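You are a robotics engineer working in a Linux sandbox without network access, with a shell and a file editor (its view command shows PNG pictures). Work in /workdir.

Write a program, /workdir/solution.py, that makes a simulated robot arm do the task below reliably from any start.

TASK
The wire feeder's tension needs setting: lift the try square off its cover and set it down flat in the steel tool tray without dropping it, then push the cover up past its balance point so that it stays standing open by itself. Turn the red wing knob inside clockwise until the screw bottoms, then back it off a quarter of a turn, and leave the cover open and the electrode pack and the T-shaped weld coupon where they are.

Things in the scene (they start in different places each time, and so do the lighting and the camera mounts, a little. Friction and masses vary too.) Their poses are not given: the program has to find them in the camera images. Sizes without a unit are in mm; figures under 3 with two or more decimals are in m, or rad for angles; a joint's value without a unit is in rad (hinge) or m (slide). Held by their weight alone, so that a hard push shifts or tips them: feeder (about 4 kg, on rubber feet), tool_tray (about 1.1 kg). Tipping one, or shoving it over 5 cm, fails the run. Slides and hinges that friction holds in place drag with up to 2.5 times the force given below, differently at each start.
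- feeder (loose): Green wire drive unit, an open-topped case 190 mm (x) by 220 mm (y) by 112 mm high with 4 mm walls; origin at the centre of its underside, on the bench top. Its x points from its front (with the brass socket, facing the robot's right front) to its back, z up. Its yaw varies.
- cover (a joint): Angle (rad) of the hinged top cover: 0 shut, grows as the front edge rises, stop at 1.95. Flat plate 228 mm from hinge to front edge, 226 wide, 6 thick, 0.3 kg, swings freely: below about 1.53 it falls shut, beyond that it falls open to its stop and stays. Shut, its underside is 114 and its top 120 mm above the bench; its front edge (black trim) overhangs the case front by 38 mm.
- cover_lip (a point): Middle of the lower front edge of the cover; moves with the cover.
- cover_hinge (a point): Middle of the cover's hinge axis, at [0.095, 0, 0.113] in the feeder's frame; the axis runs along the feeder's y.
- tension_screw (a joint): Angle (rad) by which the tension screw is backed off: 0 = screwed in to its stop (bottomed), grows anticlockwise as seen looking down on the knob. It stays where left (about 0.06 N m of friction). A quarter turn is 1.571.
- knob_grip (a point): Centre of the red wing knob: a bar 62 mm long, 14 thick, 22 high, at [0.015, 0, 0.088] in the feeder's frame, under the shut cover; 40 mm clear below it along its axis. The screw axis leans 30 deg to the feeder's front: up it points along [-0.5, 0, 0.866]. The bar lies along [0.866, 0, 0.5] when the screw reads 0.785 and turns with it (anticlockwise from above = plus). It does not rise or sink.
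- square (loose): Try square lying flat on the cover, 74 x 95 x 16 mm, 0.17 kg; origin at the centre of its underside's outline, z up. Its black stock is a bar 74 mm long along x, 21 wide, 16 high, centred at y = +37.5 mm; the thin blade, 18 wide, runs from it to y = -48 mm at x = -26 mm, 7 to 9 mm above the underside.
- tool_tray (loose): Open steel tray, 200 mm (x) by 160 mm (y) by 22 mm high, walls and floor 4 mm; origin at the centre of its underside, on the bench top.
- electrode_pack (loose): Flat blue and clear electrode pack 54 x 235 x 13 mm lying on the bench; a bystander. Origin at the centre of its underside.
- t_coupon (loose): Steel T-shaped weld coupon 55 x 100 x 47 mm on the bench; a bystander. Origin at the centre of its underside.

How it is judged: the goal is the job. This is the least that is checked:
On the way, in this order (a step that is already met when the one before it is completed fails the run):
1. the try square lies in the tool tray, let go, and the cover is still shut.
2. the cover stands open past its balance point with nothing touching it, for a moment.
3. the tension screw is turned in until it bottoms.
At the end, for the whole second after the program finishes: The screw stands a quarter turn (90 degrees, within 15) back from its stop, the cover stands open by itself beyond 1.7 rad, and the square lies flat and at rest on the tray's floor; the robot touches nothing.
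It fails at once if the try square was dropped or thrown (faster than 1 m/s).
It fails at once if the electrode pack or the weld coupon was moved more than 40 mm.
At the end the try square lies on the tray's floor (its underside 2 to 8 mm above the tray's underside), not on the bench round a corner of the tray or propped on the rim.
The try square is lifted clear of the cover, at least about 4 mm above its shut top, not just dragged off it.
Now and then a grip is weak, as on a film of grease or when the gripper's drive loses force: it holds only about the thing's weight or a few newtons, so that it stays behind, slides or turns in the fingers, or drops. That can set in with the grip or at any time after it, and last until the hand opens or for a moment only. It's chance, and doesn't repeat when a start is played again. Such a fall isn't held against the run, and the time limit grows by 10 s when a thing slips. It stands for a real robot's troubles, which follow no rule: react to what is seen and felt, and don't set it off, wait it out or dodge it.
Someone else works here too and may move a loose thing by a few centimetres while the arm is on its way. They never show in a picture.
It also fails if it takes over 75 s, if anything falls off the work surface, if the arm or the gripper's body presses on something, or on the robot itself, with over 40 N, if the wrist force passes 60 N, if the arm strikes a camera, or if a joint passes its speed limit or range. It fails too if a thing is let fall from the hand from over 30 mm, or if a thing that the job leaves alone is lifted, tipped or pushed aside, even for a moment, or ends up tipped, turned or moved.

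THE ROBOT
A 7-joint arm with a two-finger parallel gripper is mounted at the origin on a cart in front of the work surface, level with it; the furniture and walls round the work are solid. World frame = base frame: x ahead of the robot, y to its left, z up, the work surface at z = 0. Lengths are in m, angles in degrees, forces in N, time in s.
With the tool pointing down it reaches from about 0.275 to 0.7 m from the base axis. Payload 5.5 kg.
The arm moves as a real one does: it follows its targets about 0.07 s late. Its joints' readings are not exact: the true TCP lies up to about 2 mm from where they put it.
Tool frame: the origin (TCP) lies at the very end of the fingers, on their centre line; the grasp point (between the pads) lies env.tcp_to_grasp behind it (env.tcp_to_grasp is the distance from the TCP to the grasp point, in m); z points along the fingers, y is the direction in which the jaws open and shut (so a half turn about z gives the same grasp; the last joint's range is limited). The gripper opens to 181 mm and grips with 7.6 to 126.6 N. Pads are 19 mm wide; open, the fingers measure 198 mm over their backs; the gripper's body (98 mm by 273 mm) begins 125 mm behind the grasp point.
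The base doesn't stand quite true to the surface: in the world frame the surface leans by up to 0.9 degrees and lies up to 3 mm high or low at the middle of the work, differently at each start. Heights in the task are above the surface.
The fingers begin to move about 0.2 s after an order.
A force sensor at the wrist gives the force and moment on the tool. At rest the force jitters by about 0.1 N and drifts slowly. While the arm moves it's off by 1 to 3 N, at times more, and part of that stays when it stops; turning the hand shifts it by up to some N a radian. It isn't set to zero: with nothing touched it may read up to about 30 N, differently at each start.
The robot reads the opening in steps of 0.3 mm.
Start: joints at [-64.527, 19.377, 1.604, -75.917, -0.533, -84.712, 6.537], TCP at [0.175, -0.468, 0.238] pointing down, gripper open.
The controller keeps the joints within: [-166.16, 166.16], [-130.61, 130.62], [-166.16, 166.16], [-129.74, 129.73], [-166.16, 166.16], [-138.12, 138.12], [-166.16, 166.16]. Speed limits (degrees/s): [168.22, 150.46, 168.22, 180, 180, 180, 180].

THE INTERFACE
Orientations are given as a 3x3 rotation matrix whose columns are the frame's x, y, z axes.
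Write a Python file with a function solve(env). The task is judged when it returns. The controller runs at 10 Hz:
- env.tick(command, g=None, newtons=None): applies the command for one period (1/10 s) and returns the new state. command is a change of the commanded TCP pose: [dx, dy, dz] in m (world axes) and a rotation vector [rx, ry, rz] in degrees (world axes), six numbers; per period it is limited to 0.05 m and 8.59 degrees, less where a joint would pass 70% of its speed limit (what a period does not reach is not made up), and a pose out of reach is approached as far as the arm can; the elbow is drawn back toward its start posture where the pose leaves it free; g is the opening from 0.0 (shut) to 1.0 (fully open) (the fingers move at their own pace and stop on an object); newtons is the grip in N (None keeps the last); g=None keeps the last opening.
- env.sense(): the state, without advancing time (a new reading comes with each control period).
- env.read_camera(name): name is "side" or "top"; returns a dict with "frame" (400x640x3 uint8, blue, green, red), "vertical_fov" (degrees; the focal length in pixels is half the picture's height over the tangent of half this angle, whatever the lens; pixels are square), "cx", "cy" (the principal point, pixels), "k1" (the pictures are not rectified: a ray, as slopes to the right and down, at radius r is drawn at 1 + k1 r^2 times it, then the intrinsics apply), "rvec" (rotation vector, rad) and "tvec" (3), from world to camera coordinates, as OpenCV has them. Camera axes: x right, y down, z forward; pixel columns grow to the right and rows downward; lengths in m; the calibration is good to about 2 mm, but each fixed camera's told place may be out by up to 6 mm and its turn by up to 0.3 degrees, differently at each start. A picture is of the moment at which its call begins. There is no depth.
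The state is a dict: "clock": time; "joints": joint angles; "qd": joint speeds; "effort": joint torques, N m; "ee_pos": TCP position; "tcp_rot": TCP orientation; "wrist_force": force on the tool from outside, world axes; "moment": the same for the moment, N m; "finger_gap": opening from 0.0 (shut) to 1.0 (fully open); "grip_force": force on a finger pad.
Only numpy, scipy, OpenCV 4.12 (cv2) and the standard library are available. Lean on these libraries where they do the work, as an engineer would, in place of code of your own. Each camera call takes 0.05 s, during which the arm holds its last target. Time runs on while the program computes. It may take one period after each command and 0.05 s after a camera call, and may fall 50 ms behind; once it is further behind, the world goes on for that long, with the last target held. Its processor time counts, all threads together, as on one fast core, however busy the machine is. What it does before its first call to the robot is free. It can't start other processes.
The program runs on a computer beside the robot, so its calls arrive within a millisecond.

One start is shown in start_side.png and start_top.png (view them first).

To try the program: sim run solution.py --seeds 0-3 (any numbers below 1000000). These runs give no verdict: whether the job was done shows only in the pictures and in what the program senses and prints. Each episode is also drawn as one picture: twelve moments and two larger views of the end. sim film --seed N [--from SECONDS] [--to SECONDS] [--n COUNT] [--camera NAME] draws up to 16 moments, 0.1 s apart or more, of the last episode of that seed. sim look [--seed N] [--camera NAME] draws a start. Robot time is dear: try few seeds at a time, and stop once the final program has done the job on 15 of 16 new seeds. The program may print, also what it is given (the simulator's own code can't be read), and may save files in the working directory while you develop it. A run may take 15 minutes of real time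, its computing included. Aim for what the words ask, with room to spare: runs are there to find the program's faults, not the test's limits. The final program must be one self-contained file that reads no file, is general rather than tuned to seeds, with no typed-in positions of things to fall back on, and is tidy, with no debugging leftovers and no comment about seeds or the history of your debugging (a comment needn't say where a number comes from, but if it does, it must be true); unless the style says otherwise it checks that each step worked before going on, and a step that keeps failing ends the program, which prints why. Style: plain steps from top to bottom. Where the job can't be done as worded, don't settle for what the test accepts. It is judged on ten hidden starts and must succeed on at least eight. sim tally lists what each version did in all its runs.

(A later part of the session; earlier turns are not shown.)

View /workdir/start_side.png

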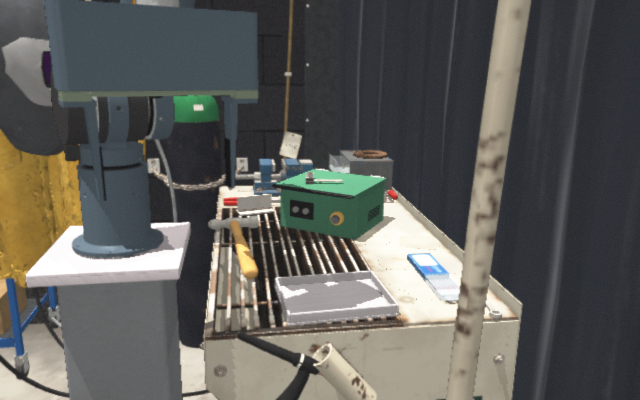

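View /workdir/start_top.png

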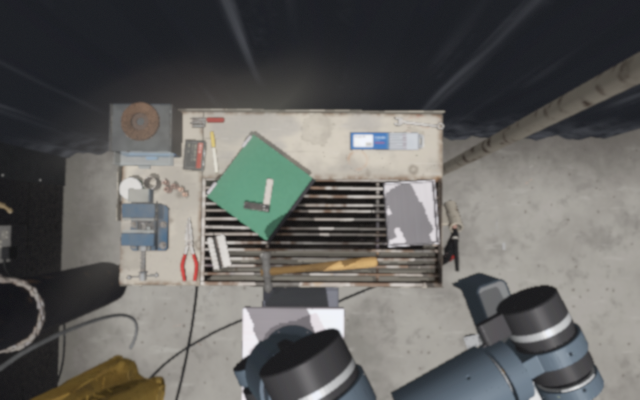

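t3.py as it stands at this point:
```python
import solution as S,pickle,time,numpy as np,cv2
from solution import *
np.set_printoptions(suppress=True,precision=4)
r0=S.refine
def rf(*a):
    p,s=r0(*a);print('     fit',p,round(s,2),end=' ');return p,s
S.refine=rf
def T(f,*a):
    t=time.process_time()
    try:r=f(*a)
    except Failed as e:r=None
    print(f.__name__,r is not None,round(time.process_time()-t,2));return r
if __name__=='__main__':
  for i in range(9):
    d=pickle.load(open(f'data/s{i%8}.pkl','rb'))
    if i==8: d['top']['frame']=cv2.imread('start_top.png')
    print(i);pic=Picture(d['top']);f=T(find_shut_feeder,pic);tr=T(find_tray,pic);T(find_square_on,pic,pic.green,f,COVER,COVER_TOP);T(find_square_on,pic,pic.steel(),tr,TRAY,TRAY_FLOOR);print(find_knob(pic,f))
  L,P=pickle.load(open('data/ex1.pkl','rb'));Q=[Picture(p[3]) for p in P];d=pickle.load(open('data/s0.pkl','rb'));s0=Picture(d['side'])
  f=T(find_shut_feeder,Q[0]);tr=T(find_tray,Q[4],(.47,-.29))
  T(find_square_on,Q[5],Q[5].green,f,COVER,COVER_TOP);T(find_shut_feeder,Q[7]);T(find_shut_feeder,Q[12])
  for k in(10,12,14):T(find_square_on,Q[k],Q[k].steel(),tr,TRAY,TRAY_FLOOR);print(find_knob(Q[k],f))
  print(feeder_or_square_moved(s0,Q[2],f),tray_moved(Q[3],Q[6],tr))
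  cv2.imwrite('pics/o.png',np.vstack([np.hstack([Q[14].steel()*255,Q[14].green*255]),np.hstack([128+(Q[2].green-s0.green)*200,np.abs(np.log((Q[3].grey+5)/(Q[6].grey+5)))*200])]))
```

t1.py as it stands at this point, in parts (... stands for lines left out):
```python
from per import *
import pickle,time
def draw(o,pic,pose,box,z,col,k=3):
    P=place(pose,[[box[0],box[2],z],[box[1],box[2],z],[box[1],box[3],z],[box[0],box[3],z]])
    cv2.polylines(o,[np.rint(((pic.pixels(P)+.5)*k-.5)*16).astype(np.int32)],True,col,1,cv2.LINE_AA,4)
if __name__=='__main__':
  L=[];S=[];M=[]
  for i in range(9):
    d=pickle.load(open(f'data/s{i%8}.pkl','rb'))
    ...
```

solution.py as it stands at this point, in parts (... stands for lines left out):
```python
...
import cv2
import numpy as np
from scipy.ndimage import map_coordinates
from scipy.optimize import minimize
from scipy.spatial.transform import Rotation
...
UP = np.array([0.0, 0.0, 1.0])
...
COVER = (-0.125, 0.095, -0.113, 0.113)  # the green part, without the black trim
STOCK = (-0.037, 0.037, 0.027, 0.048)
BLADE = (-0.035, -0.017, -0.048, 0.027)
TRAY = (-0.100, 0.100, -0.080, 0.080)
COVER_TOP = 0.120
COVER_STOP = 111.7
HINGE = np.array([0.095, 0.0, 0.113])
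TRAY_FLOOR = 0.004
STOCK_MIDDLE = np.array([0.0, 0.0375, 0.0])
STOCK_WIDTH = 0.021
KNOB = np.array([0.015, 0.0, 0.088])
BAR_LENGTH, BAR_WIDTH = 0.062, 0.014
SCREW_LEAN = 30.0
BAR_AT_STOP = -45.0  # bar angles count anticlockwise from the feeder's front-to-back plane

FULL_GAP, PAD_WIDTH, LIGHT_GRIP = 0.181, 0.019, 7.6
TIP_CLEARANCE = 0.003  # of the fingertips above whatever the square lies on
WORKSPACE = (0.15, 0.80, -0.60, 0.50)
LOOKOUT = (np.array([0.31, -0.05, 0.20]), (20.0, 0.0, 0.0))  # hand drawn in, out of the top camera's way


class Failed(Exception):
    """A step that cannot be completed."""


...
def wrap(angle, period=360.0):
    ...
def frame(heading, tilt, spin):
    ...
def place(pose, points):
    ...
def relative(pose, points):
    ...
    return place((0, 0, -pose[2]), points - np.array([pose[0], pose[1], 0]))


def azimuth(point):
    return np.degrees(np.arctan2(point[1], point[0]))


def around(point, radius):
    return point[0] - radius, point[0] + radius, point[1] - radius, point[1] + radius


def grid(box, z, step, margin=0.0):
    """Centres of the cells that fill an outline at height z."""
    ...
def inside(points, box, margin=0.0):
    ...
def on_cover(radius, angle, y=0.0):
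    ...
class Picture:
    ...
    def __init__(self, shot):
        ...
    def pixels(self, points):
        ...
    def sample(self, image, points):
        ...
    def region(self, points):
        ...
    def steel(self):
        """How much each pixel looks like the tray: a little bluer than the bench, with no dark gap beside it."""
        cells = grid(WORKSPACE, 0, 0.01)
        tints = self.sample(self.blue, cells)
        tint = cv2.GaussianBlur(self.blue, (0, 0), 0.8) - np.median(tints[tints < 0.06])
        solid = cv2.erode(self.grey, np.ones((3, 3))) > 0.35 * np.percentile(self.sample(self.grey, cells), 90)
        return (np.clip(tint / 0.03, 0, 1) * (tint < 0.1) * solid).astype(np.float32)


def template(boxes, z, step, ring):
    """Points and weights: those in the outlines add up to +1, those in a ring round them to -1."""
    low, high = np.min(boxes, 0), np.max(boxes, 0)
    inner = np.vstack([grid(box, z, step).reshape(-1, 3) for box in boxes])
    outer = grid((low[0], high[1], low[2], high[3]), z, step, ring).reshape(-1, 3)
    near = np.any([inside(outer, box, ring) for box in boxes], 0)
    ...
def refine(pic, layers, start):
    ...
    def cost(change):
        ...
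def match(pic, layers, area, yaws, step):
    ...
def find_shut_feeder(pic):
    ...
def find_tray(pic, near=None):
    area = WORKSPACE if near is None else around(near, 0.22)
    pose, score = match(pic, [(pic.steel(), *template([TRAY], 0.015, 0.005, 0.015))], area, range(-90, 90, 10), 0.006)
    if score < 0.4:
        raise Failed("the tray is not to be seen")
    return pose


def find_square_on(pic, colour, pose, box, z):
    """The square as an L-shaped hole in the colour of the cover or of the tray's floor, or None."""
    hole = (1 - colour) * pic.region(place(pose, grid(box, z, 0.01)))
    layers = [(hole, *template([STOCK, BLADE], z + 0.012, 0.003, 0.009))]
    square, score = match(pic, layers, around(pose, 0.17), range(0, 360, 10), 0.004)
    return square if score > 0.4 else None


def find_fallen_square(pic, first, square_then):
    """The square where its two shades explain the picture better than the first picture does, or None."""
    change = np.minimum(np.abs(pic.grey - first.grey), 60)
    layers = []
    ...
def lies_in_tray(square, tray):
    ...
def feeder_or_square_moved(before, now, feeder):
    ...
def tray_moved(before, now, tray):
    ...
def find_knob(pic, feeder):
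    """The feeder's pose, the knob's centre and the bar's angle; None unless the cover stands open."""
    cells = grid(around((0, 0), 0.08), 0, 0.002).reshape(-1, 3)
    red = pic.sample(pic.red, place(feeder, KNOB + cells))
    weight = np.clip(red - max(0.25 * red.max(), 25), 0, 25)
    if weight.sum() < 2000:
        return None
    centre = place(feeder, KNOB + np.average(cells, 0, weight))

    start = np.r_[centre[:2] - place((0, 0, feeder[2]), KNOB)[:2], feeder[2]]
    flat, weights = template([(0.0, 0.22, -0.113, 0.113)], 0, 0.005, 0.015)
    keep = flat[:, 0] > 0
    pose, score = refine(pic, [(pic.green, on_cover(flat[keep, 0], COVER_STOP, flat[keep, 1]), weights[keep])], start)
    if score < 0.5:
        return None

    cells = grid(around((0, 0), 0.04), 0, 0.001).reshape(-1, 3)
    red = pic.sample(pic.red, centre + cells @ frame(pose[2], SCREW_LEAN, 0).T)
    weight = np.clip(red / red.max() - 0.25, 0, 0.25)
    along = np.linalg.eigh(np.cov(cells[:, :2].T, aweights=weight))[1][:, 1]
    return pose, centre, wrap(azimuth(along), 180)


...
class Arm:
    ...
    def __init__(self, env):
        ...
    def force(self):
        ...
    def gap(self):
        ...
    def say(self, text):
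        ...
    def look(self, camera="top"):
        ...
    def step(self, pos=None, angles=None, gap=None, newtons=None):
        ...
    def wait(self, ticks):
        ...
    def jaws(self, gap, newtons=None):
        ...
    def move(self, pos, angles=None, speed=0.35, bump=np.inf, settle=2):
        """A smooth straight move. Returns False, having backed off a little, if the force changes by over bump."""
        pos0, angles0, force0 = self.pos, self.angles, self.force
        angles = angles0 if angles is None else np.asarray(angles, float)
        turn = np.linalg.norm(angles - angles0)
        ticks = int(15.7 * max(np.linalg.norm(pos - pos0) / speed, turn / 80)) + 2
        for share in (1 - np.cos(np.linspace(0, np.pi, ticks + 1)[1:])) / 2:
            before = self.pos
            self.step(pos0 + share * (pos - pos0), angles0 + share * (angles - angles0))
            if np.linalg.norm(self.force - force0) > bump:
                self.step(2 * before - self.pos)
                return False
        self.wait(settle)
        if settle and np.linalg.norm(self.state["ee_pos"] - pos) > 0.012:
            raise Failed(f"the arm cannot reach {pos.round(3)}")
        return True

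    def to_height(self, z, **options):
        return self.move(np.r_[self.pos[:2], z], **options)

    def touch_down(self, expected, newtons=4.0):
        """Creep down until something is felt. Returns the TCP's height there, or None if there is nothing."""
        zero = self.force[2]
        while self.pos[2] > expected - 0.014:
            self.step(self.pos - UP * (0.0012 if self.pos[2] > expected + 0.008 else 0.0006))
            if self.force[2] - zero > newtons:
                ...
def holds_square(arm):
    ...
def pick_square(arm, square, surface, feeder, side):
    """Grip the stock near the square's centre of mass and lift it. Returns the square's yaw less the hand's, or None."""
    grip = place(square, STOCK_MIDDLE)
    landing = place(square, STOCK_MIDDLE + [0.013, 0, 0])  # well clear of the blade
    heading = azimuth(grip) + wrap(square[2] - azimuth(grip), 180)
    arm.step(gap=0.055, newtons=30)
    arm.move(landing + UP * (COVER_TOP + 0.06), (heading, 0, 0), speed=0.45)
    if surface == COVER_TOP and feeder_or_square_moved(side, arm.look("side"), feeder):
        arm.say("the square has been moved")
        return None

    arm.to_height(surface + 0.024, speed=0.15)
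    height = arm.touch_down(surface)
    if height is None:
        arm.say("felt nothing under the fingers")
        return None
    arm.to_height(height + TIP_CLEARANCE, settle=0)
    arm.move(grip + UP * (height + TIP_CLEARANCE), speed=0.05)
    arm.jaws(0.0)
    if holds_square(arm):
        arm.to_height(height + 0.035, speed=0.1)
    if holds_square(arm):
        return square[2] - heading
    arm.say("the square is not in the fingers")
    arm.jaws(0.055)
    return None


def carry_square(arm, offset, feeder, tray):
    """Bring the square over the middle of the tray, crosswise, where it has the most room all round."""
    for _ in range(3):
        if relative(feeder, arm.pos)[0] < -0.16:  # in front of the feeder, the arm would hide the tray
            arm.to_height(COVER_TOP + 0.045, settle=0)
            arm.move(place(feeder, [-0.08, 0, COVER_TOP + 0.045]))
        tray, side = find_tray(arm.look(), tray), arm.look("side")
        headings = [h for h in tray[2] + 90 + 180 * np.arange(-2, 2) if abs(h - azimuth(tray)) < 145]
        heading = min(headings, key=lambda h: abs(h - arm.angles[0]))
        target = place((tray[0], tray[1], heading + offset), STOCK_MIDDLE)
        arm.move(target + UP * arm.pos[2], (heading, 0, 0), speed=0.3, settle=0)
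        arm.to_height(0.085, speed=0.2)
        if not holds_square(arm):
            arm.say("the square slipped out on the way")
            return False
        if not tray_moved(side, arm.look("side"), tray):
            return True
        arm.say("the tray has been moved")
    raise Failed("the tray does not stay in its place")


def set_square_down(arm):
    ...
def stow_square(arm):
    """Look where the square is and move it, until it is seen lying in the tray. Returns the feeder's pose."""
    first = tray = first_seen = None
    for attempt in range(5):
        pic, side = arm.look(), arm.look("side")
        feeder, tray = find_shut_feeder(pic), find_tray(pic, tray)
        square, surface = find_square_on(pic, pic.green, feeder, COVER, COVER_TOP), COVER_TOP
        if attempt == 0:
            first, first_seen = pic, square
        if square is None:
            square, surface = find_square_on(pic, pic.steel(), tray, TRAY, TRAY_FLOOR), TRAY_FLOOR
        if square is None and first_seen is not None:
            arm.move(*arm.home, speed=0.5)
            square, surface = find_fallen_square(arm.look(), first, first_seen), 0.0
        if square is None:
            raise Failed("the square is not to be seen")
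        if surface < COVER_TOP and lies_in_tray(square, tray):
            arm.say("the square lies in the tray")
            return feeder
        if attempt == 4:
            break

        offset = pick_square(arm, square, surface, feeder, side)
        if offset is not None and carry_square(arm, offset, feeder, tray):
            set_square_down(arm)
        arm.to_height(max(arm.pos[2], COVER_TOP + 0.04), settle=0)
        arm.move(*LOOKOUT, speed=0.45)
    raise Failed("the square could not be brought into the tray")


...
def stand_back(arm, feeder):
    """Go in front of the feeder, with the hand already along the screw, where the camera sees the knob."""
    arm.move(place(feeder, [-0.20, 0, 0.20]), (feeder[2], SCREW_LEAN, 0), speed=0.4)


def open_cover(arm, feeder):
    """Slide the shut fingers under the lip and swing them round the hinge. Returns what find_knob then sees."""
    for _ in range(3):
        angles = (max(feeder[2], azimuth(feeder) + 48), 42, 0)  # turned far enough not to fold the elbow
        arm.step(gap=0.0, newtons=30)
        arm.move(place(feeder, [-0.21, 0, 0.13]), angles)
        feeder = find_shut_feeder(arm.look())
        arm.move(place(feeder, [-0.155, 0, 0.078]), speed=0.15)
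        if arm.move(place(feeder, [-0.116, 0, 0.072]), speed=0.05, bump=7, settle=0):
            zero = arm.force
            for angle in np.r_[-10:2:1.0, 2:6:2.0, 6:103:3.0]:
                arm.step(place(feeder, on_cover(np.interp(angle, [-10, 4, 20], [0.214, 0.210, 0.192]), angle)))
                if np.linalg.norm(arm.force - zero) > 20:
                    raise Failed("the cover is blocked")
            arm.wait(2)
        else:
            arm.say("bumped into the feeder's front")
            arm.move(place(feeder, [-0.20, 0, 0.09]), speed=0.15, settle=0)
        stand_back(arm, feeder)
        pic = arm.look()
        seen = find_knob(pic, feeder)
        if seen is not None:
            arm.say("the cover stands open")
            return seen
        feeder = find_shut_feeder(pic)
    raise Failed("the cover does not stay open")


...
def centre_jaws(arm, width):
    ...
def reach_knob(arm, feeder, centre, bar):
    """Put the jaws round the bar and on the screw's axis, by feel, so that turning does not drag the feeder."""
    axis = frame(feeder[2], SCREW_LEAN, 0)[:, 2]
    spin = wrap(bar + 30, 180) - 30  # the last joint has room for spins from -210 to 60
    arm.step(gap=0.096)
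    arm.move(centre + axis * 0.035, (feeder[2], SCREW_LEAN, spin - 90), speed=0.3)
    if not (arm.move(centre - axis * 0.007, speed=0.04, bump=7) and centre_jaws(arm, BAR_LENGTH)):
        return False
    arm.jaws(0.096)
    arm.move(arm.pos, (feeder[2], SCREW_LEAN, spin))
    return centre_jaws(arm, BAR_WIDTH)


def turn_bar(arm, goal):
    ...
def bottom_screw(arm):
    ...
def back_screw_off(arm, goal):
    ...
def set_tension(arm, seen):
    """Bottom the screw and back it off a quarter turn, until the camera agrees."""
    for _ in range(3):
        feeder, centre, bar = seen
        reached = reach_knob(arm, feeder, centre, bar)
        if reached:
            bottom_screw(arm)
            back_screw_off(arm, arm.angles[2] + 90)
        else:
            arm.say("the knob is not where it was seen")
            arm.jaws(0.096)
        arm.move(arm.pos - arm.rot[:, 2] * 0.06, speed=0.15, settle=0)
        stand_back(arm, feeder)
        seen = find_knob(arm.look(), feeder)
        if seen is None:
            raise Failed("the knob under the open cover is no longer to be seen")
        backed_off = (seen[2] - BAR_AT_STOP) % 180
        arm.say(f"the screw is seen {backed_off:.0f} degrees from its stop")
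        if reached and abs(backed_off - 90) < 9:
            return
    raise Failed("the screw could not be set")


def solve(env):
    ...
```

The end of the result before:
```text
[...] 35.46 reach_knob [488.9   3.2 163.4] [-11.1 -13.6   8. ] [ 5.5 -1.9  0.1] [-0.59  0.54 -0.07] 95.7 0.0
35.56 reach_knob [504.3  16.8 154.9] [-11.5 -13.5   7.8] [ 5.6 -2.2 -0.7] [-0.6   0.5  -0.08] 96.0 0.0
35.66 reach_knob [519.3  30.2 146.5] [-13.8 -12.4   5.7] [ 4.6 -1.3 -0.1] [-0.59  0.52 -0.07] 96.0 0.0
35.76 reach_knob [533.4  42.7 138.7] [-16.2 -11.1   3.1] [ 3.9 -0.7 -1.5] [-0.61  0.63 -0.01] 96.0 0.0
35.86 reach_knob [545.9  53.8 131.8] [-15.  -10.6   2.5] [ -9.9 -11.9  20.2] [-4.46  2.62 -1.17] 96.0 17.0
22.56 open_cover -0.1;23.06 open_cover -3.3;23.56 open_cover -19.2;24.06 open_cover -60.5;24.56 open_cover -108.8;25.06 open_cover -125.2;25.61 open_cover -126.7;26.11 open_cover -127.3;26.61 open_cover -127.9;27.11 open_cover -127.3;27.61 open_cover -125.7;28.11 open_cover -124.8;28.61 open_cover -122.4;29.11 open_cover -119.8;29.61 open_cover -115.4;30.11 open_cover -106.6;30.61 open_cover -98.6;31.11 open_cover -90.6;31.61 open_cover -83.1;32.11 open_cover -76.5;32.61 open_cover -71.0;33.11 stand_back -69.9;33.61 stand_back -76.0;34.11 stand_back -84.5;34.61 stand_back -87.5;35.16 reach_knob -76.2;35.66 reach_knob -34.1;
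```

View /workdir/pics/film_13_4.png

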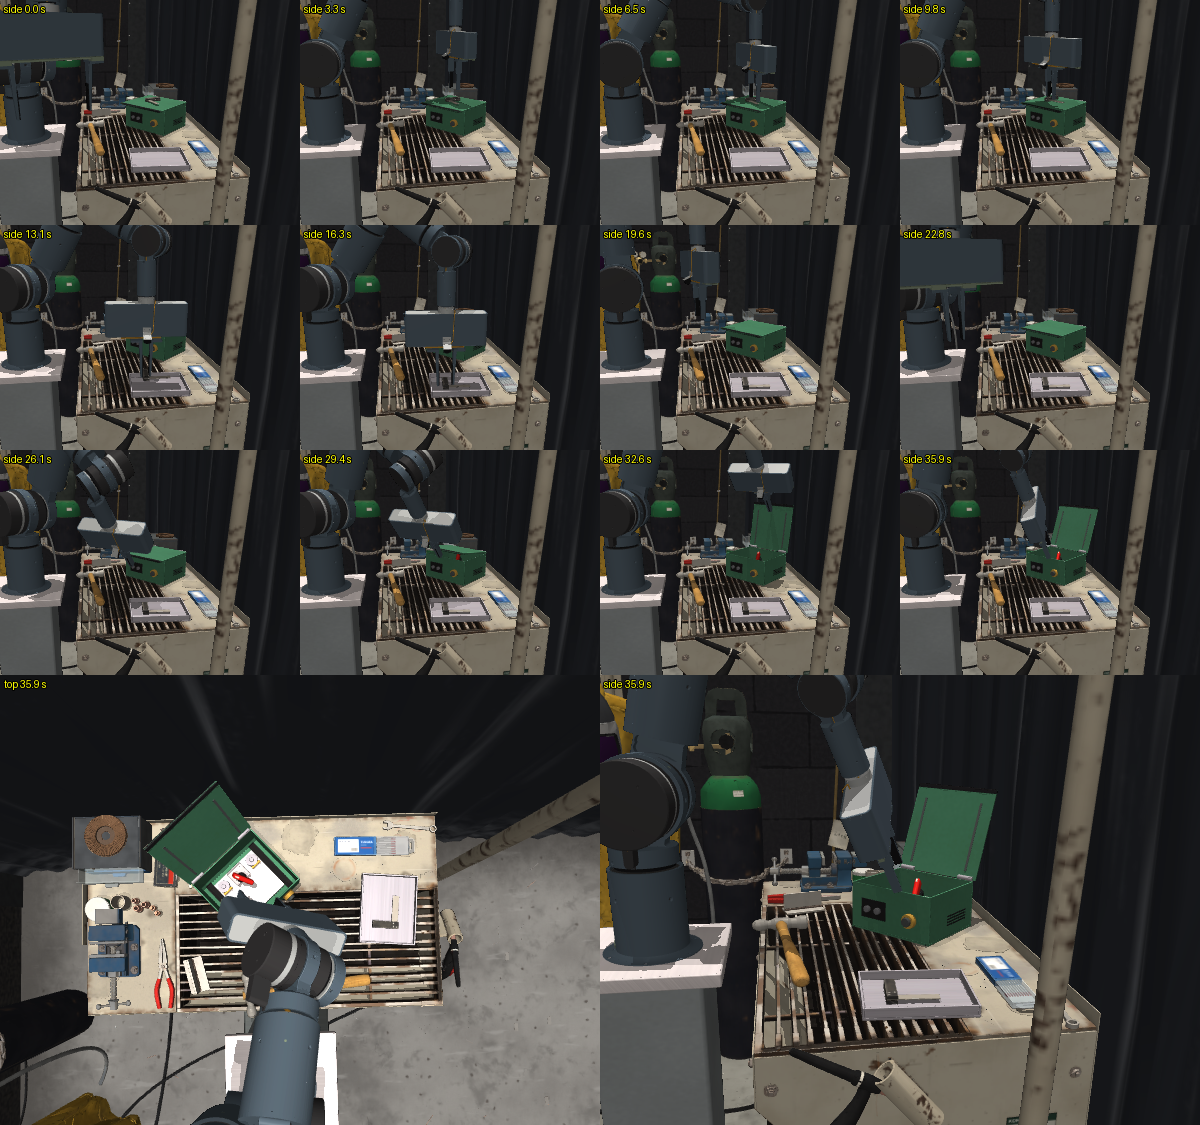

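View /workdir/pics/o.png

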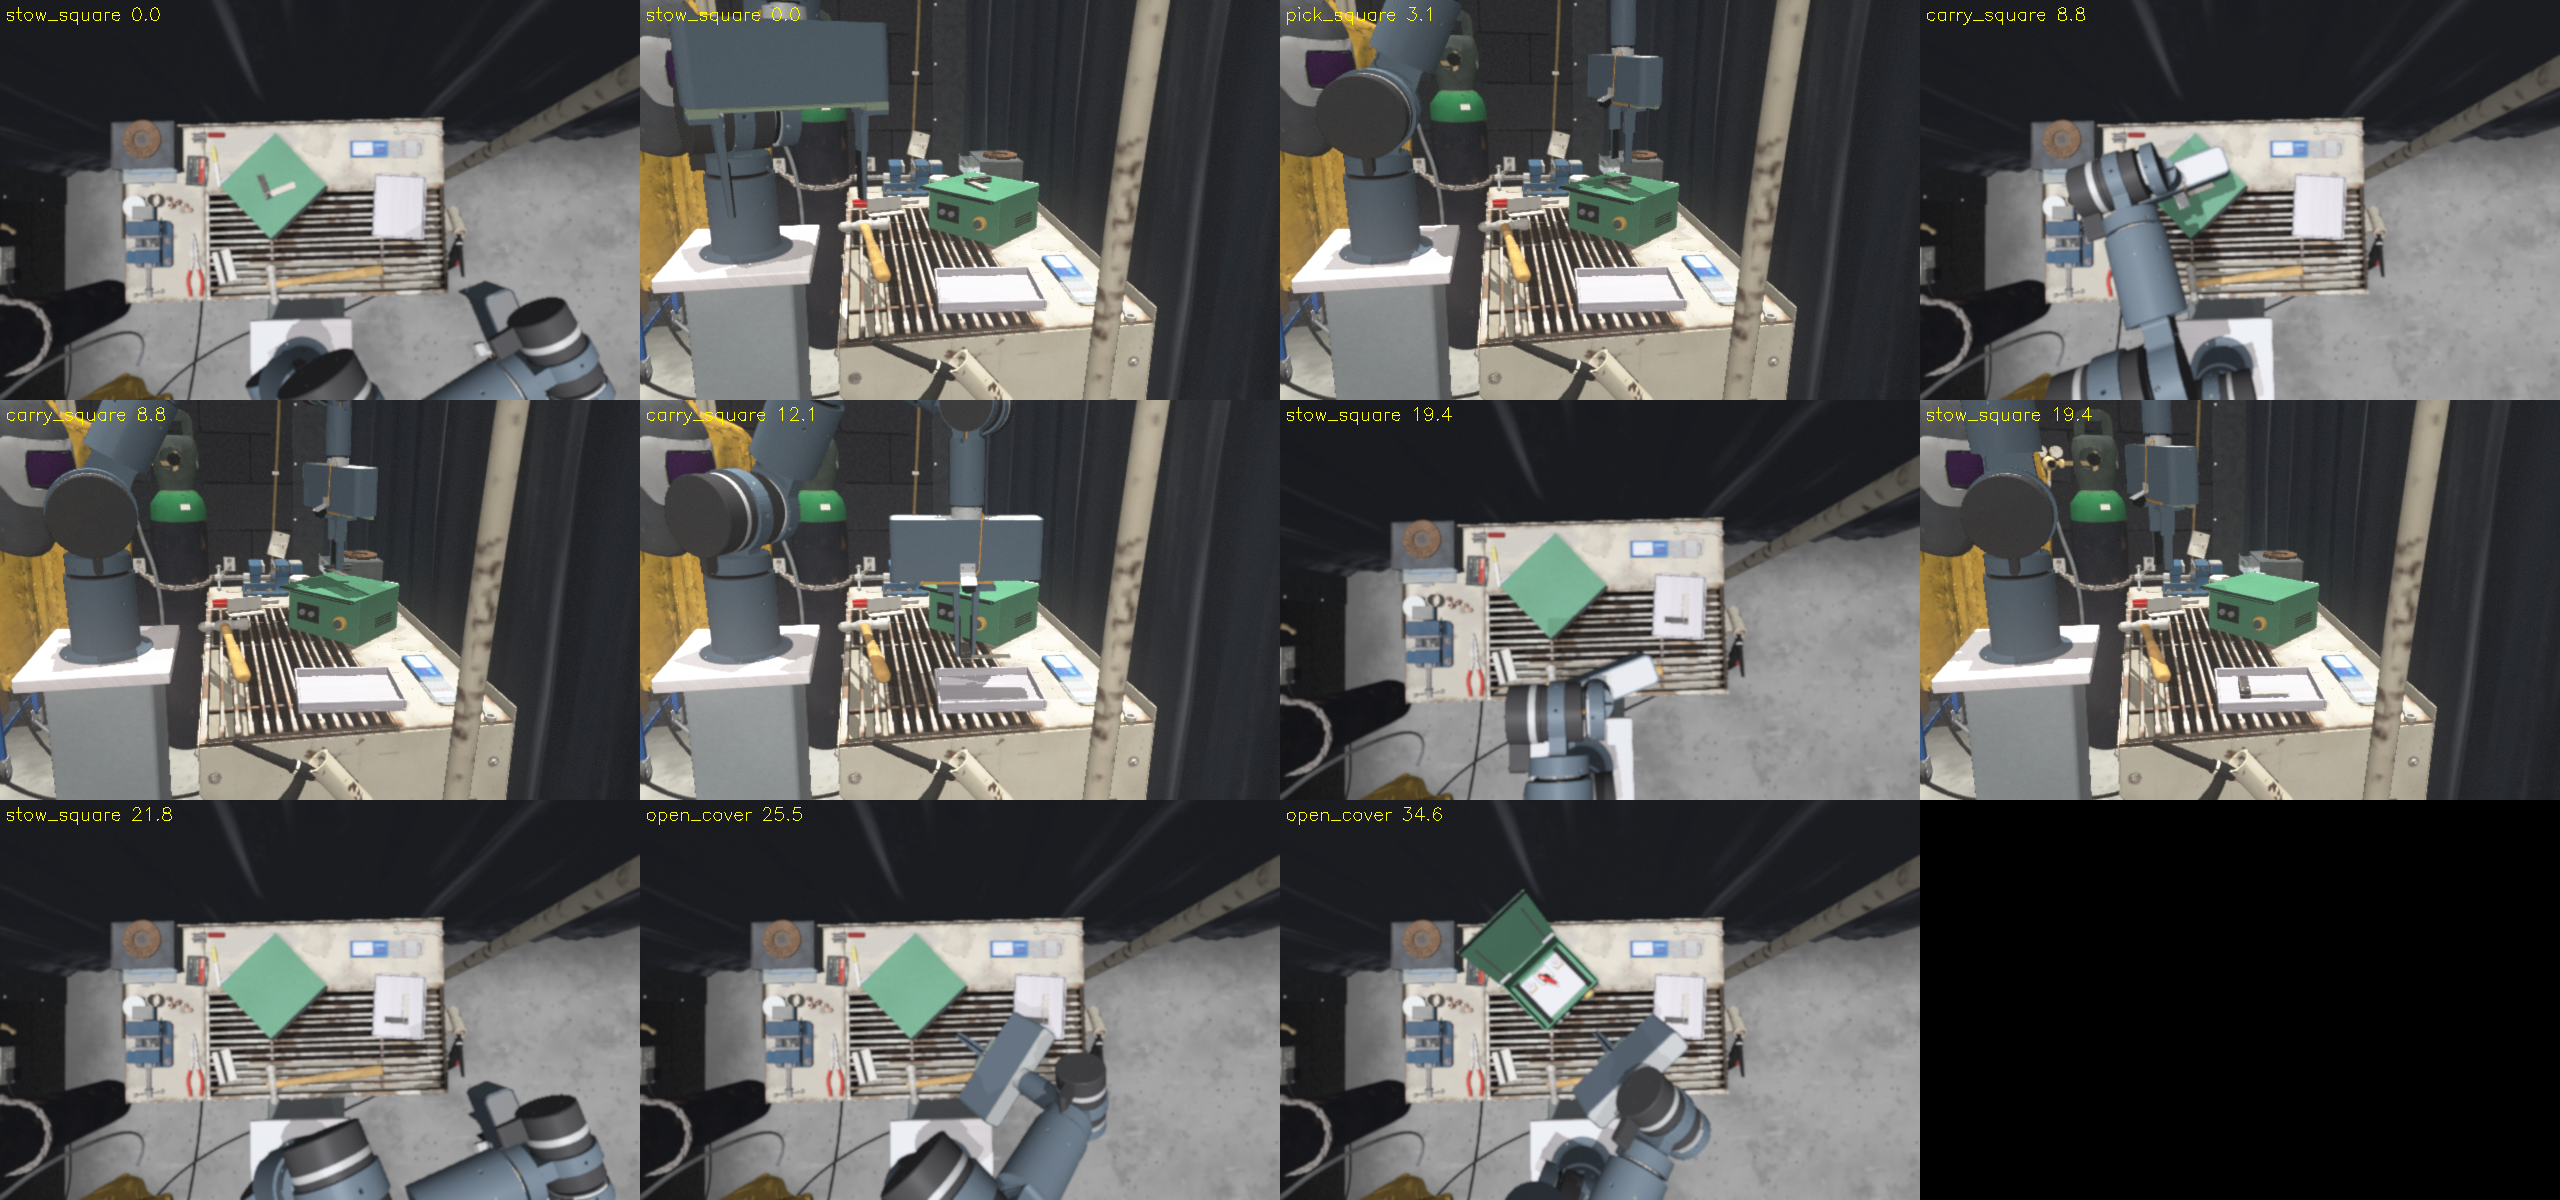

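```bash
cd /workdir; cat > t4.py <<'E'
from t3 import *
def poly(o,pic,P,col,k=6):
    cv2.polylines(o,[np.rint(((pic.pixels(P)+.5)*k-.5)*16).astype(np.int32)],True,col,1,cv2.LINE_AA,4)
O=[]
for fn,k in(('r47775',-1),('ex1',14),('ex2',5)):
    L,P=pickle.load(open(f'data/{fn}.pkl','rb'));f=find_shut_feeder(Picture(P[0][3]));pic=Picture(P[k][3]);g,c,b=find_knob(pic,f);print(c-place(f,KNOB),b)
    o=cv2.resize(P[k][3]['frame'],None,fx=6,fy=6,interpolation=cv2.INTER_CUBIC)
    for p,col in((f,(0,0,255)),(g,(255,255,0))):
        poly(o,pic,place(p,on_cover(np.array([0,.22,.22,0]),COVER_STOP,np.array([-.113,-.113,.113,.113]))),col)
        poly(o,pic,place(p,[[-.095,-.11,.112],[.095,-.11,.112],[.095,.11,.112],[-.095,.11,.112]]),col)
    O.append(o[480:1440,1100:2000])
cv2.imwrite('pics/o.png',np.hstack(O))
E
python3 t4.py
```

View /workdir/pics/o.png

```text
     fit [ 0.5715  0.0785 42.0944] 0.85      fit [ 0.5744  0.0854 39.2175] 0.8 [ 0.0012 -0.0021  0.    ] 21.82577235635577
     fit [ 0.5655  0.0542 40.4745] 0.82      fit [ 0.5695  0.0579 39.0902] 0.86 [ 0.0009 -0.0009  0.    ] 19.275683917329104
     fit [ 0.5503  0.1227 67.1702] 0.82      fit [ 0.5512  0.1295 64.8768] 0.85 [ 0.0016 -0.0007  0.    ] -3.0801199815977043
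```

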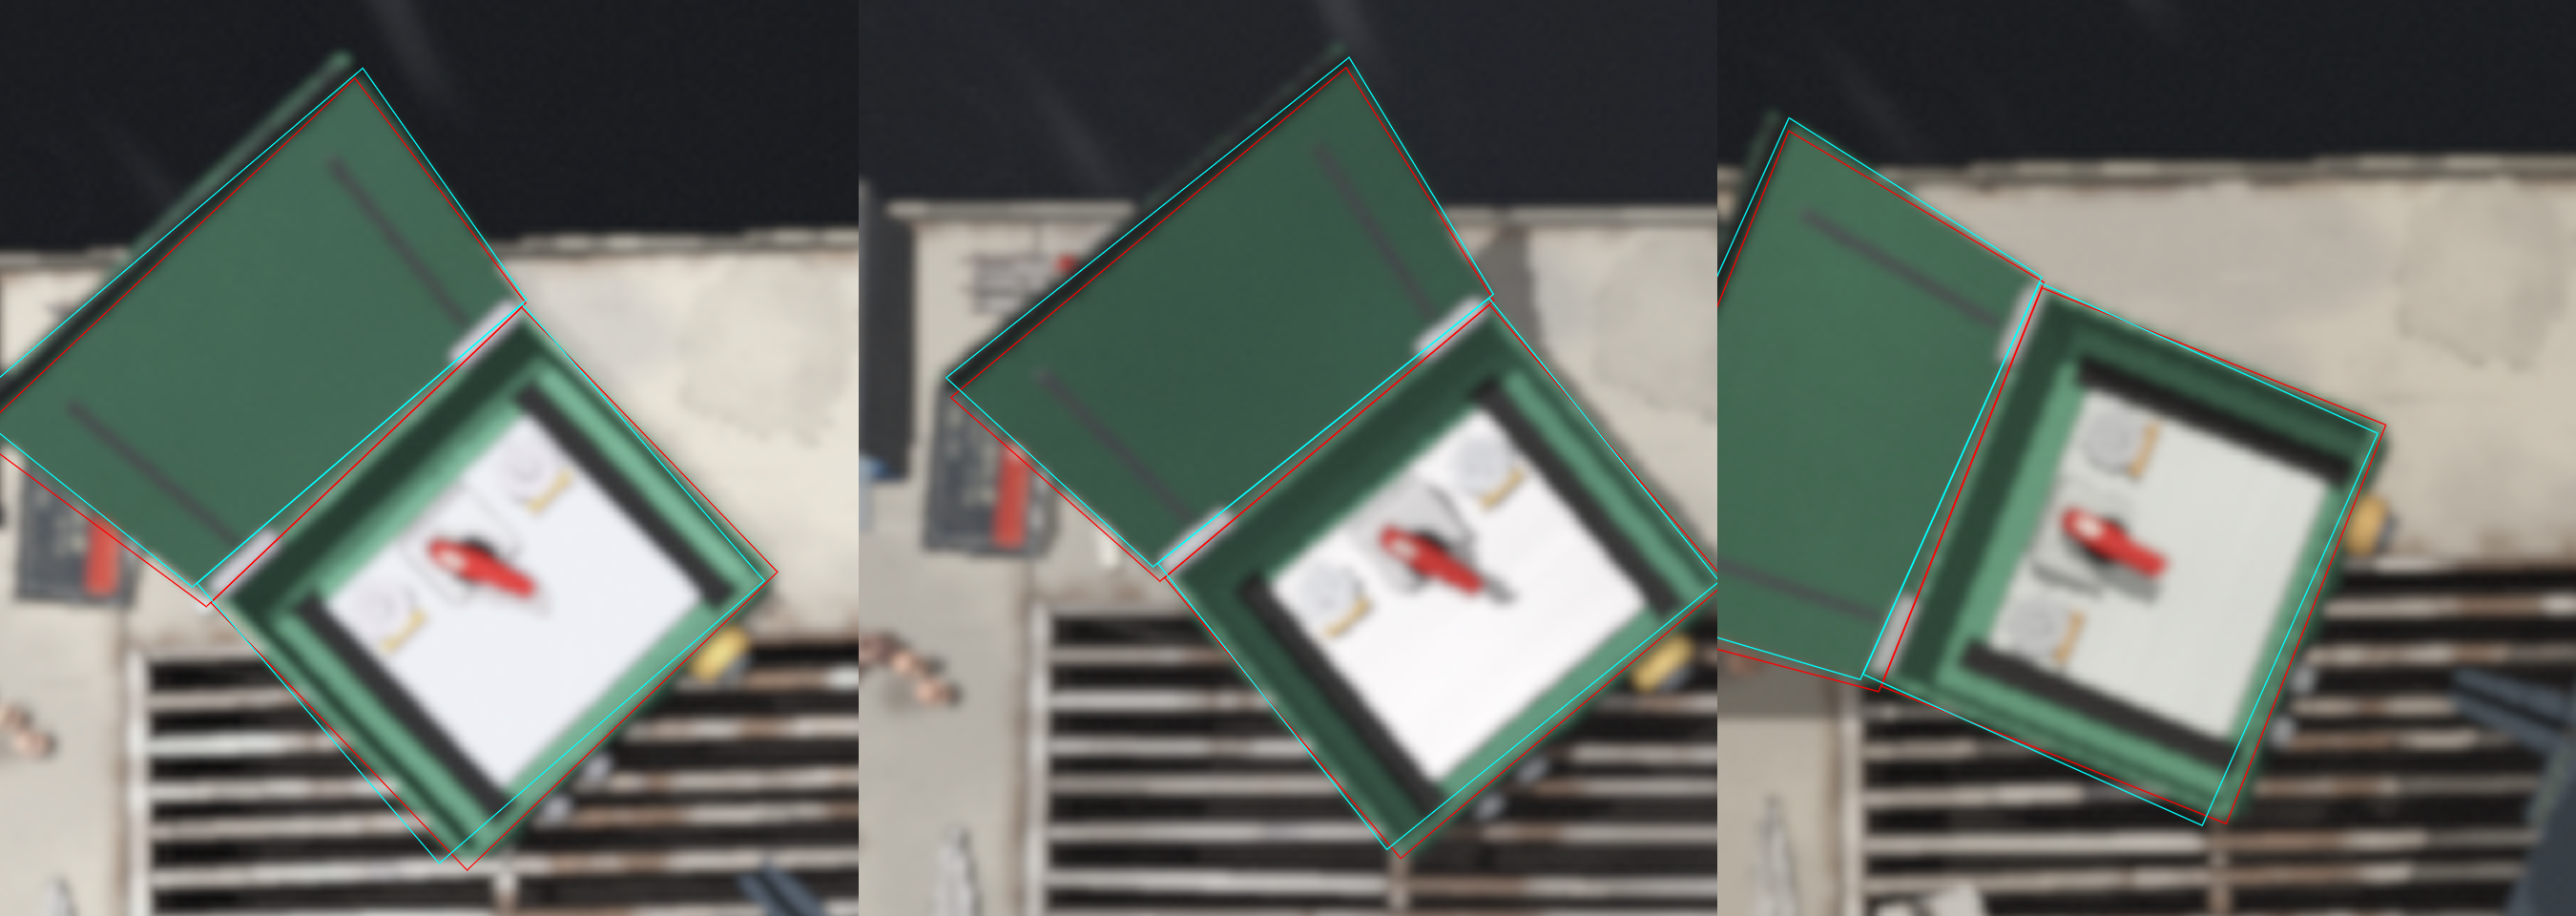

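```bash
cd /workdir; python3 - <<'E'
s=open('solution.py').read()
def rep(a,b):
    global s
    assert s.count(a)==1,a
    s=s.replace(a,b)
rep('''        return (np.clip(tint / 0.03, 0, 1) * (tint < 0.1) * solid).astype(np.float32)
''','''        return (np.clip(tint / 0.03, 0, 1) * (tint < 0.1) * solid).astype(np.float32)

    def narrow_marks(self):
        """How much each pixel is part of something narrow that is darker or less blue than the steel round it."""
        disc = cv2.getStructuringElement(cv2.MORPH_ELLIPSE, (13, 13))
        darker = cv2.morphologyEx(np.log(self.grey + 5), cv2.MORPH_BLACKHAT, disc)
        warmer = cv2.morphologyEx(self.blue, cv2.MORPH_BLACKHAT, disc)
        return np.clip(np.maximum(darker / 0.6, warmer / 0.035), 0, 1)
''')
rep('''def find_square_on(pic, colour, pose, box, z):
    """The square as an L-shaped hole in the colour of the cover or of the tray's floor, or None."""
    hole = (1 - colour) * pic.region(place(pose, grid(box, z, 0.01)))
    layers = [(hole, *template([STOCK, BLADE], z + 0.012, 0.003, 0.009))]
    square, score = match(pic, layers, around(pose, 0.17), range(0, 360, 10), 0.004)
    return square if score > 0.4 else None
''','''def find_square_on(pic, marks, pose, box, z):
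    """The square as an L-shaped mark on the cover or on the tray's floor, or None."""
    marks = marks * pic.region(place(pose, grid(box, z, 0.01)))
    layers = [(marks, *template([STOCK, BLADE], z + 0.012, 0.003, 0.009))]
    square, score = match(pic, layers, around(pose, 0.17), range(0, 360, 10), 0.004)
    return square if score > 0.45 else None
''')
rep("find_square_on(pic, pic.green,","find_square_on(pic, 1 - pic.green,")
rep("find_square_on(pic, pic.steel(),","find_square_on(pic, pic.narrow_marks(),")
a=s.index("    start = np.r_[centre[:2]");b=s.index("    cells = grid(around((0, 0), 0.04)")
s=s[:a]+'''    pose = np.r_[centre[:2] - place((0, 0, feeder[2]), KNOB)[:2], feeder[2]]

    plate = grid((0.04, 0.20, -0.09, 0.09), 0, 0.01)
    if pic.sample(pic.green, place(pose, on_cover(plate[..., 0], COVER_STOP, plate[..., 1]))).mean() < 0.7:
        return None

'''+s[b:]
s=s.replace("np.average(cells, 0, weight))\n\n    pose","np.average(cells, 0, weight))\n    pose")
# motion
rep('''        turn = np.linalg.norm(angles - angles0)
''','''        turn = np.linalg.norm((angles - angles0) * [1, 2, 1])  # tilting swings the whole arm round the fingertips
''')
rep('''        self.wait(settle)
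        if settle and np.linalg.norm(self.state["ee_pos"] - pos) > 0.012:
            raise Failed(f"the arm cannot reach {pos.round(3)}")
        return True
''','''        self.wait(settle)
        return True

    def travel(self, pos, angles=None, speed=0.4):
        """A long move through free space, checked at its end: the controller drops what it cannot do in time."""
        for _ in range(3):
            self.move(pos, angles, speed)
            turn = Rotation.from_matrix(self.state["tcp_rot"] @ self.rot.T).magnitude()
            if np.linalg.norm(self.state["ee_pos"] - pos) < 0.007 and turn < np.radians(1.5):
                return
            self.wait(2)
            self.pos, self.rot = self.state["ee_pos"], self.state["tcp_rot"]
        raise Failed(f"the arm cannot reach {pos.round(3)}")
''')
rep("arm.move(landing + UP * (COVER_TOP + 0.06), (heading, 0, 0), speed=0.45)","arm.travel(landing + UP * (COVER_TOP + 0.06), (heading, 0, 0))")
rep("arm.move(*arm.home, speed=0.5)","arm.travel(*arm.home)")
rep("arm.move(*LOOKOUT, speed=0.45)","arm.travel(*LOOKOUT)")
rep("arm.move(place(feeder, [-0.20, 0, 0.20]), (feeder[2], SCREW_LEAN, 0), speed=0.4)","arm.travel(place(feeder, [-0.20, 0, 0.21]), (feeder[2], SCREW_LEAN, 0))")
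rep("arm.move(place(feeder, [-0.21, 0, 0.13]), angles)","arm.travel(place(feeder, [-0.21, 0, 0.14]), angles)")
rep("[-10, 4, 20], [0.214, 0.210, 0.192]","[-10, 4, 70], [0.214, 0.211, 0.196]")
rep("    arm.move(centre + axis * 0.035, (feeder[2], SCREW_LEAN, spin - 90), speed=0.3)\n","""    arm.travel(centre + axis * 0.10, (feeder[2], SCREW_LEAN, spin - 90))  # above the case's front wall
    arm.move(centre + axis * 0.024, speed=0.15, settle=1)
""")
rep("speed=0.04, bump=7)","speed=0.03, bump=7)")
rep("arm.move(arm.pos - arm.rot[:, 2] * 0.06, speed=0.15, settle=0)","arm.move(arm.pos - arm.rot[:, 2] * 0.10, speed=0.2, settle=0)")
rep("LOOKOUT = (np.array([0.31, -0.05, 0.20]), (20.0, 0.0, 0.0))","LOOKOUT = (np.array([0.36, -0.08, 0.20]), (50.0, 15.0, 0.0))")
open('solution.py','w').write(s)
E
cat > t5.py <<'E'
from t3 import *
O=[]
for fn,k in(('r47775',6),('r39843',-2),('r49542',-2),('ex1',10),('r47775',10)):
    L,P=pickle.load(open(f'data/{fn}.pkl','rb'));pic=Picture(P[k][3]);tr=find_tray(pic);m=pic.narrow_marks();T(find_square_on,pic,m,tr,TRAY,TRAY_FLOOR)
    O.append(cv2.resize(np.vstack([pic.grey[160:270,330:460],m[160:270,330:460]*255]),None,fx=3,fy=3).astype(np.uint8))
for i in range(9):
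    d=pickle.load(open(f'data/s{i%8}.pkl','rb'))
    if i==8: d['top']['frame']=cv2.imread('start_top.png')
    pic=Picture(d['top']);T(find_square_on,pic,pic.narrow_marks(),find_tray(pic),TRAY,TRAY_FLOOR)
cv2.imwrite('pics/o.png',np.hstack(O))
for fn in('r47775','r39843','r49542'):
    L,P=pickle.load(open(f'data/{fn}.pkl','rb'));Q=[Picture(p[3]) for p in P];f=find_shut_feeder(Q[0]);tr=find_tray(Q[3])
    corners = np.vstack([grid(COVER, z, 0.02, 0.04) for z in (0, COVER_TOP)])
    print('\nsq',((Q[2].green - Q[1].green > 0.6) * Q[1].region(place(f, corners))).sum(),'gone',((Q[5].green - Q[1].green > 0.6) * Q[1].region(place(f, corners))).sum(),'tray',((np.abs(np.log((Q[5].grey + 5) / (Q[4].grey + 5))) > 1.1)*Q[4].region(place(tr, grid(TRAY, 0, 0.01, 0.04)))).sum())
E
python3 t5.py
```

View /workdir/pics/o.png

```text
     fit [ 0.4903 -0.3185 -4.6307] 0.77      fit [ 0.4853 -0.3114 83.7272] 0.68 find_square_on True 0.15
     fit [  0.4658  -0.3179 -10.9693] 0.8      fit [ 0.4713 -0.323  78.4196] 0.64 find_square_on True 0.19
     fit [ 0.4722 -0.3432 -4.1805] 0.82      fit [ 0.4745 -0.3458 86.4361] 0.61 find_square_on True 0.14
     fit [  0.4684  -0.2843 -14.2932] 0.8      fit [ 0.4724 -0.2902 73.7282] 0.67 find_square_on True 0.18
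     fit [ 0.4929 -0.3208 -3.6559] 0.68      fit [ 0.4852 -0.3114 84.0202] 0.67 find_square_on True 0.16
     fit [  0.4712  -0.2874 -13.9022] 0.77      fit [  0.4166  -0.2418 347.7789] 0.01 find_square_on False 0.14
     fit [ 0.4645 -0.359  -3.0387] 0.81      fit [ 0.4188 -0.3981 88.2295] 0.03 find_square_on False 0.16
     fit [ 0.4489 -0.3095 -9.8084] 0.78      fit [  0.5003  -0.27   256.1471] 0.03 find_square_on False 0.16
     fit [ 0.4871 -0.3649 -4.1091] 0.83      fit [  0.4901  -0.3185 264.5973] 0.02 find_square_on False 0.17
     fit [ 0.4903 -0.32   -3.676 ] 0.78      fit [  0.5525  -0.3513 177.7968] 0.02 find_square_on False 0.15
     fit [  0.4234  -0.2799 -10.2043] 0.81      fit [  0.3419  -0.2916 211.721 ] 0.04 find_square_on False 0.15
     fit [ 0.4811 -0.3628  3.4243] 0.78      fit [  0.5448  -0.3826 180.8462] 0.02 find_square_on False 0.17
     fit [ 0.4943 -0.3274 -7.9172] 0.84      fit [  0.5532  -0.3645 172.3884] 0.03 find_square_on False 0.15
     fit [ 0.4742 -0.3358  3.4197] 0.85      fit [ 0.4297 -0.3104 72.3059] 0.04 find_square_on False 0.15
     fit [ 0.5715  0.0785 42.0944] 0.85      fit [ 0.49   -0.3184 -4.7511] 0.85 
sq 0.0 gone 0.0 tray 0.0
     fit [ 0.5473  0.0575 42.7753] 0.81      fit [  0.4499  -0.3105 -10.8393] 0.89 
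sq 16.0 gone 104.0 tray 255.0
     fit [ 0.5312  0.0475 56.7824] 0.85      fit [ 0.4723 -0.3431 -4.1796] 0.84 
sq 0.0 gone 62.0 tray 0.0
```

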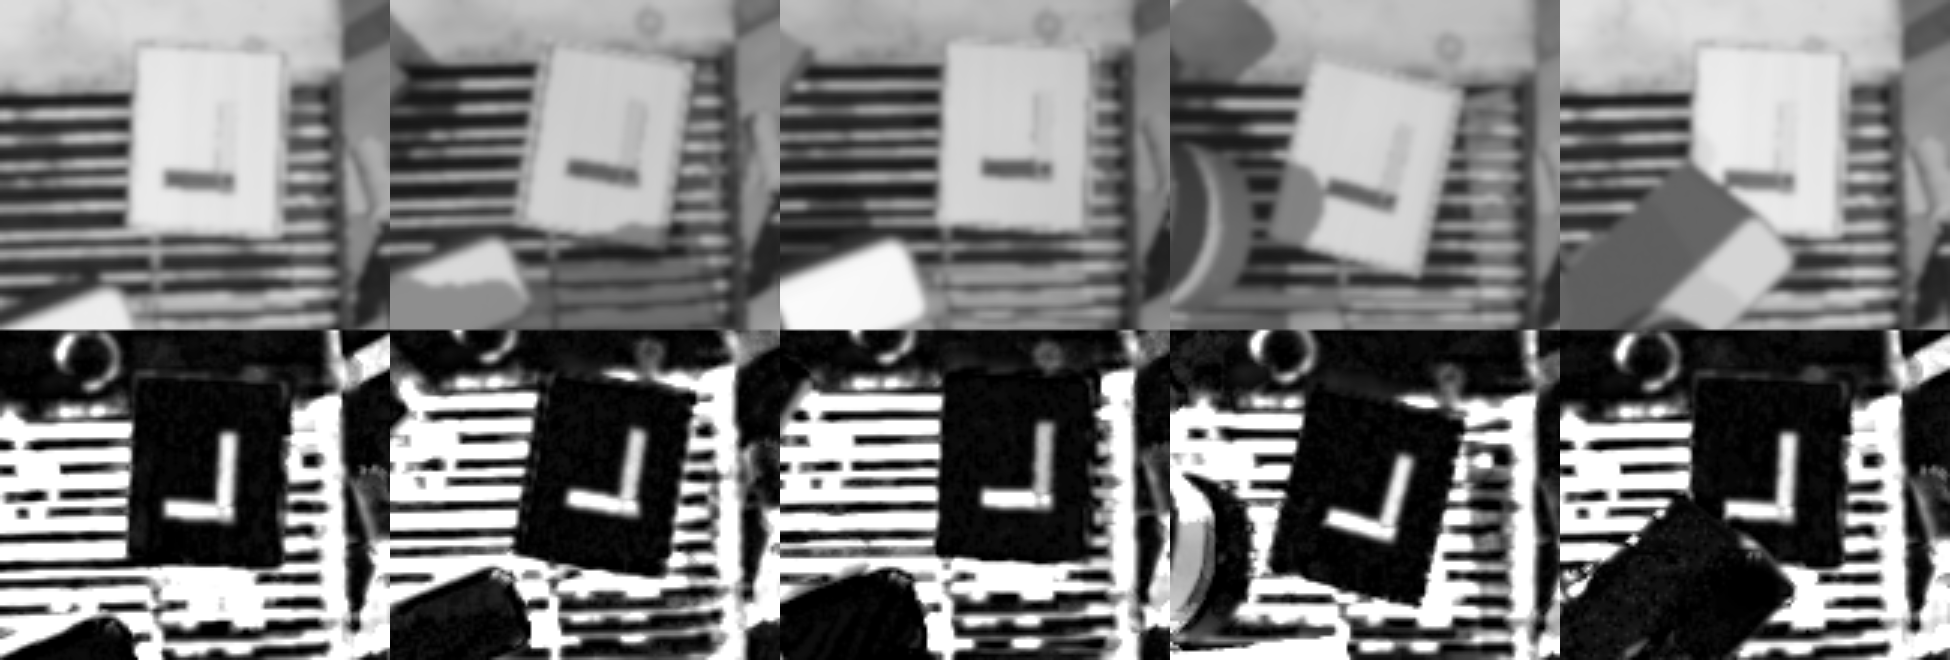

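```bash
cd /workdir; cat > ed.py <<'E'
s=open('solution.py').read()
def rep(a,b):
    global s
    assert s.count(a)==1,a
    s=s.replace(a,b)
def save(): open('solution.py','w').write(s)
E
python3 - <<'E'
from ed import *
rep("LOOKOUT = (np.array([0.36, -0.08, 0.20]), (50.0, 15.0, 0.0))","LOOKOUT = (np.array([0.31, -0.03, 0.19]), (25.0, 0.0, 0.0))")
rep('''def around(point''','''def same_place(pose, other):
    return other is not None and np.hypot(*(pose - other)[:2]) < 0.006


def around(point''')
rep('''    """Grip the stock near the square's centre of mass and lift it. Returns the square's yaw less the hand's, or None."""
''','''    """Grip the stock near the square's centre of mass and lift it. Returns the square's yaw less the hand's, or None.

    The arm hides the square from above, so a side picture, if given, serves to tell whether it has since been moved.
    """
''')
rep("if surface == COVER_TOP and feeder_or","if side is not None and feeder_or")
rep("    first = tray = first_seen = None\n","    first = first_seen = tray = last_seen = None\n")
rep('''        offset = pick_square(arm, square, surface, feeder, side)
''','''        watch = surface == COVER_TOP and not same_place(square, last_seen)
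        offset, last_seen = pick_square(arm, square, surface, feeder, side if watch else None), square
''')
rep('''    for _ in range(3):
        if relative''','''    last_seen = None
    for _ in range(3):
        if relative''')
rep('''        if not tray_moved(side, arm.look("side"), tray):
            return True
''','''        if same_place(tray, last_seen) or not tray_moved(side, arm.look("side"), tray):
            return True
        last_seen = tray
''')
save()
E
cat solution.py harness.py > dev.py; time sim run dev.py --seeds 2-5
```

```text
seed 2: ran (59.07 s, 0.47 s of it while the program computed)
  peaks (forces smoothed over 0.04 s; joint_speed as a share of its limit): {'wrist_N': 31.64, 'joint_speed': 0.7}; upsets: ['tool_tray was moved 19 mm at 10.8 s']
  printed:
             find_shut_feeder [0.5473, 0.0575, 42.7753] 0.81
             find_tray [0.4489, -0.3095, -9.8084] 0.78
             find_square_on [0.528, 0.0531, 12.1977] 0.78
             find_tray [0.4497, -0.3104, -10.7743] 0.89
     12.5 s: the tray has been moved
             find_tray [0.4662, -0.3195, -11.5051] 0.92
             find_shut_feeder [0.5473, 0.0576, 42.796] 0.87
             find_tray [0.466, -0.318, -10.9632] 0.8
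             find_square_on [0.5623, 0.1385, 219.2083] 0.01
             find_square_on [0.4714, -0.3227, 78.5842] 0.64
     26.1 s: the square lies in the tray
             find_shut_feeder [0.5472, 0.0576, 42.8045] 0.87
     37.9 s: the cover stands open
     52.3 s: the screw has bottomed, with the bar at -47 degrees
     57.7 s: the screw is seen 84 degrees from its stop
     57.7 s: done
    id 39843
seed 3: ran (53.91 s, 0.36 s of it while the program computed)
  peaks (forces smoothed over 0.04 s; joint_speed as a share of its limit): {'wrist_N': 30.06, 'joint_speed': 0.7}; upsets: ['tool_tray was moved 25 mm at 1.4 s']
  printed:
             find_shut_feeder [0.5312, 0.0475, 56.7824] 0.85
             find_tray [0.4871, -0.3649, -4.1091] 0.83
             find_square_on [0.5204, 0.0098, 33.7237] 0.75
             find_tray [0.4723, -0.3431, -4.1431] 0.84
             find_shut_feeder [0.5312, 0.0473, 56.8237] 0.91
             find_tray [0.4722, -0.3431, -4.2107] 0.82
             find_square_on [0.6447, 0.0405, 342.2931] 0.01
             find_square_on [0.4746, -0.3459, 86.399] 0.61
     21.2 s: the square lies in the tray
             find_shut_feeder [0.5311, 0.0473, 56.8312] 0.91
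     33.0 s: the cover stands open
     47.2 s: the screw has bottomed, with the bar at -45 degrees
     52.6 s: the screw is seen 86 degrees from its stop
     52.6 s: done
    id 49542
seed 4: ran (62.82 s, 0.67 s of it while the program computed)
  peaks (forces smoothed over 0.04 s; joint_speed as a share of its limit): {'wrist_N': 24.87, 'joint_speed': 0.69}
  printed:
             find_shut_feeder [0.5715, 0.0785, 42.0944] 0.85
             find_tray [0.4903, -0.32, -3.676] 0.78
             find_square_on [0.5707, 0.0563, 19.8214] 0.74
      9.1 s: the square is not in the fingers
             find_shut_feeder [0.5715, 0.0784, 42.0704] 0.85
             find_tray [0.4905, -0.3185, -4.4436] 0.81
             find_square_on [0.5696, 0.0583, 18.7852] 0.74
             find_tray [0.49, -0.3183, -4.8989] 0.85
             find_shut_feeder [0.5715, 0.0783, 42.0252] 0.9
             find_tray [0.4903, -0.3184, -4.632] 0.77
             find_square_on [0.5595, 0.175, 299.3244] 0.01
             find_square_on [0.485, -0.3128, 83.8869] 0.68
     29.7 s: the square lies in the tray
             find_shut_feeder [0.5715, 0.0785, 42.0632] 0.9
     41.5 s: the cover stands open
     56.1 s: the screw has bottomed, with the bar at -48 degrees
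     61.5 s: the screw is seen 83 degrees from its stop
     61.5 s: done
    id 47775
seed 5: ran (53.77 s, 0.42 s of it while the program computed)
  peaks (forces smoothed over 0.04 s; joint_speed as a share of its limit): {'wrist_N': 25.6, 'joint_speed': 0.68}
  printed:
             find_shut_feeder [0.5681, 0.102, 48.0833] 0.85
             find_tray [0.4234, -0.2799, -10.2043] 0.81
             find_square_on [0.5541, 0.0631, 17.0995] 0.73
             find_tray [0.4234, -0.2798, -10.3048] 0.86
             find_shut_feeder [0.568, 0.102, 48.0829] 0.9
             find_tray [0.4231, -0.2806, -10.4632] 0.74
             find_square_on [0.54, 0.1967, 322.0] 0.01
             find_square_on [0.4247, -0.2768, 79.1986] 0.73
     20.7 s: the square lies in the tray
             find_shut_feeder [0.5682, 0.1021, 48.0812] 0.9
     32.5 s: the cover stands open
     47.0 s: the screw has bottomed, with the bar at -47 degrees
     52.4 s: the screw is seen 85 degrees from its stop
     52.4 s: done
    id 48314
seed 2 drawn, picture: /workdir/pics/film_17_2.png
seed 3 drawn, picture: /workdir/pics/film_17_3.png
seed 4 drawn, picture: /workdir/pics/film_17_4.png
seed 5 drawn, picture: /workdir/pics/film_17_5.png
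4 run

real	1m50.514s
user	0m0.044s
sys	0m0.008s
```

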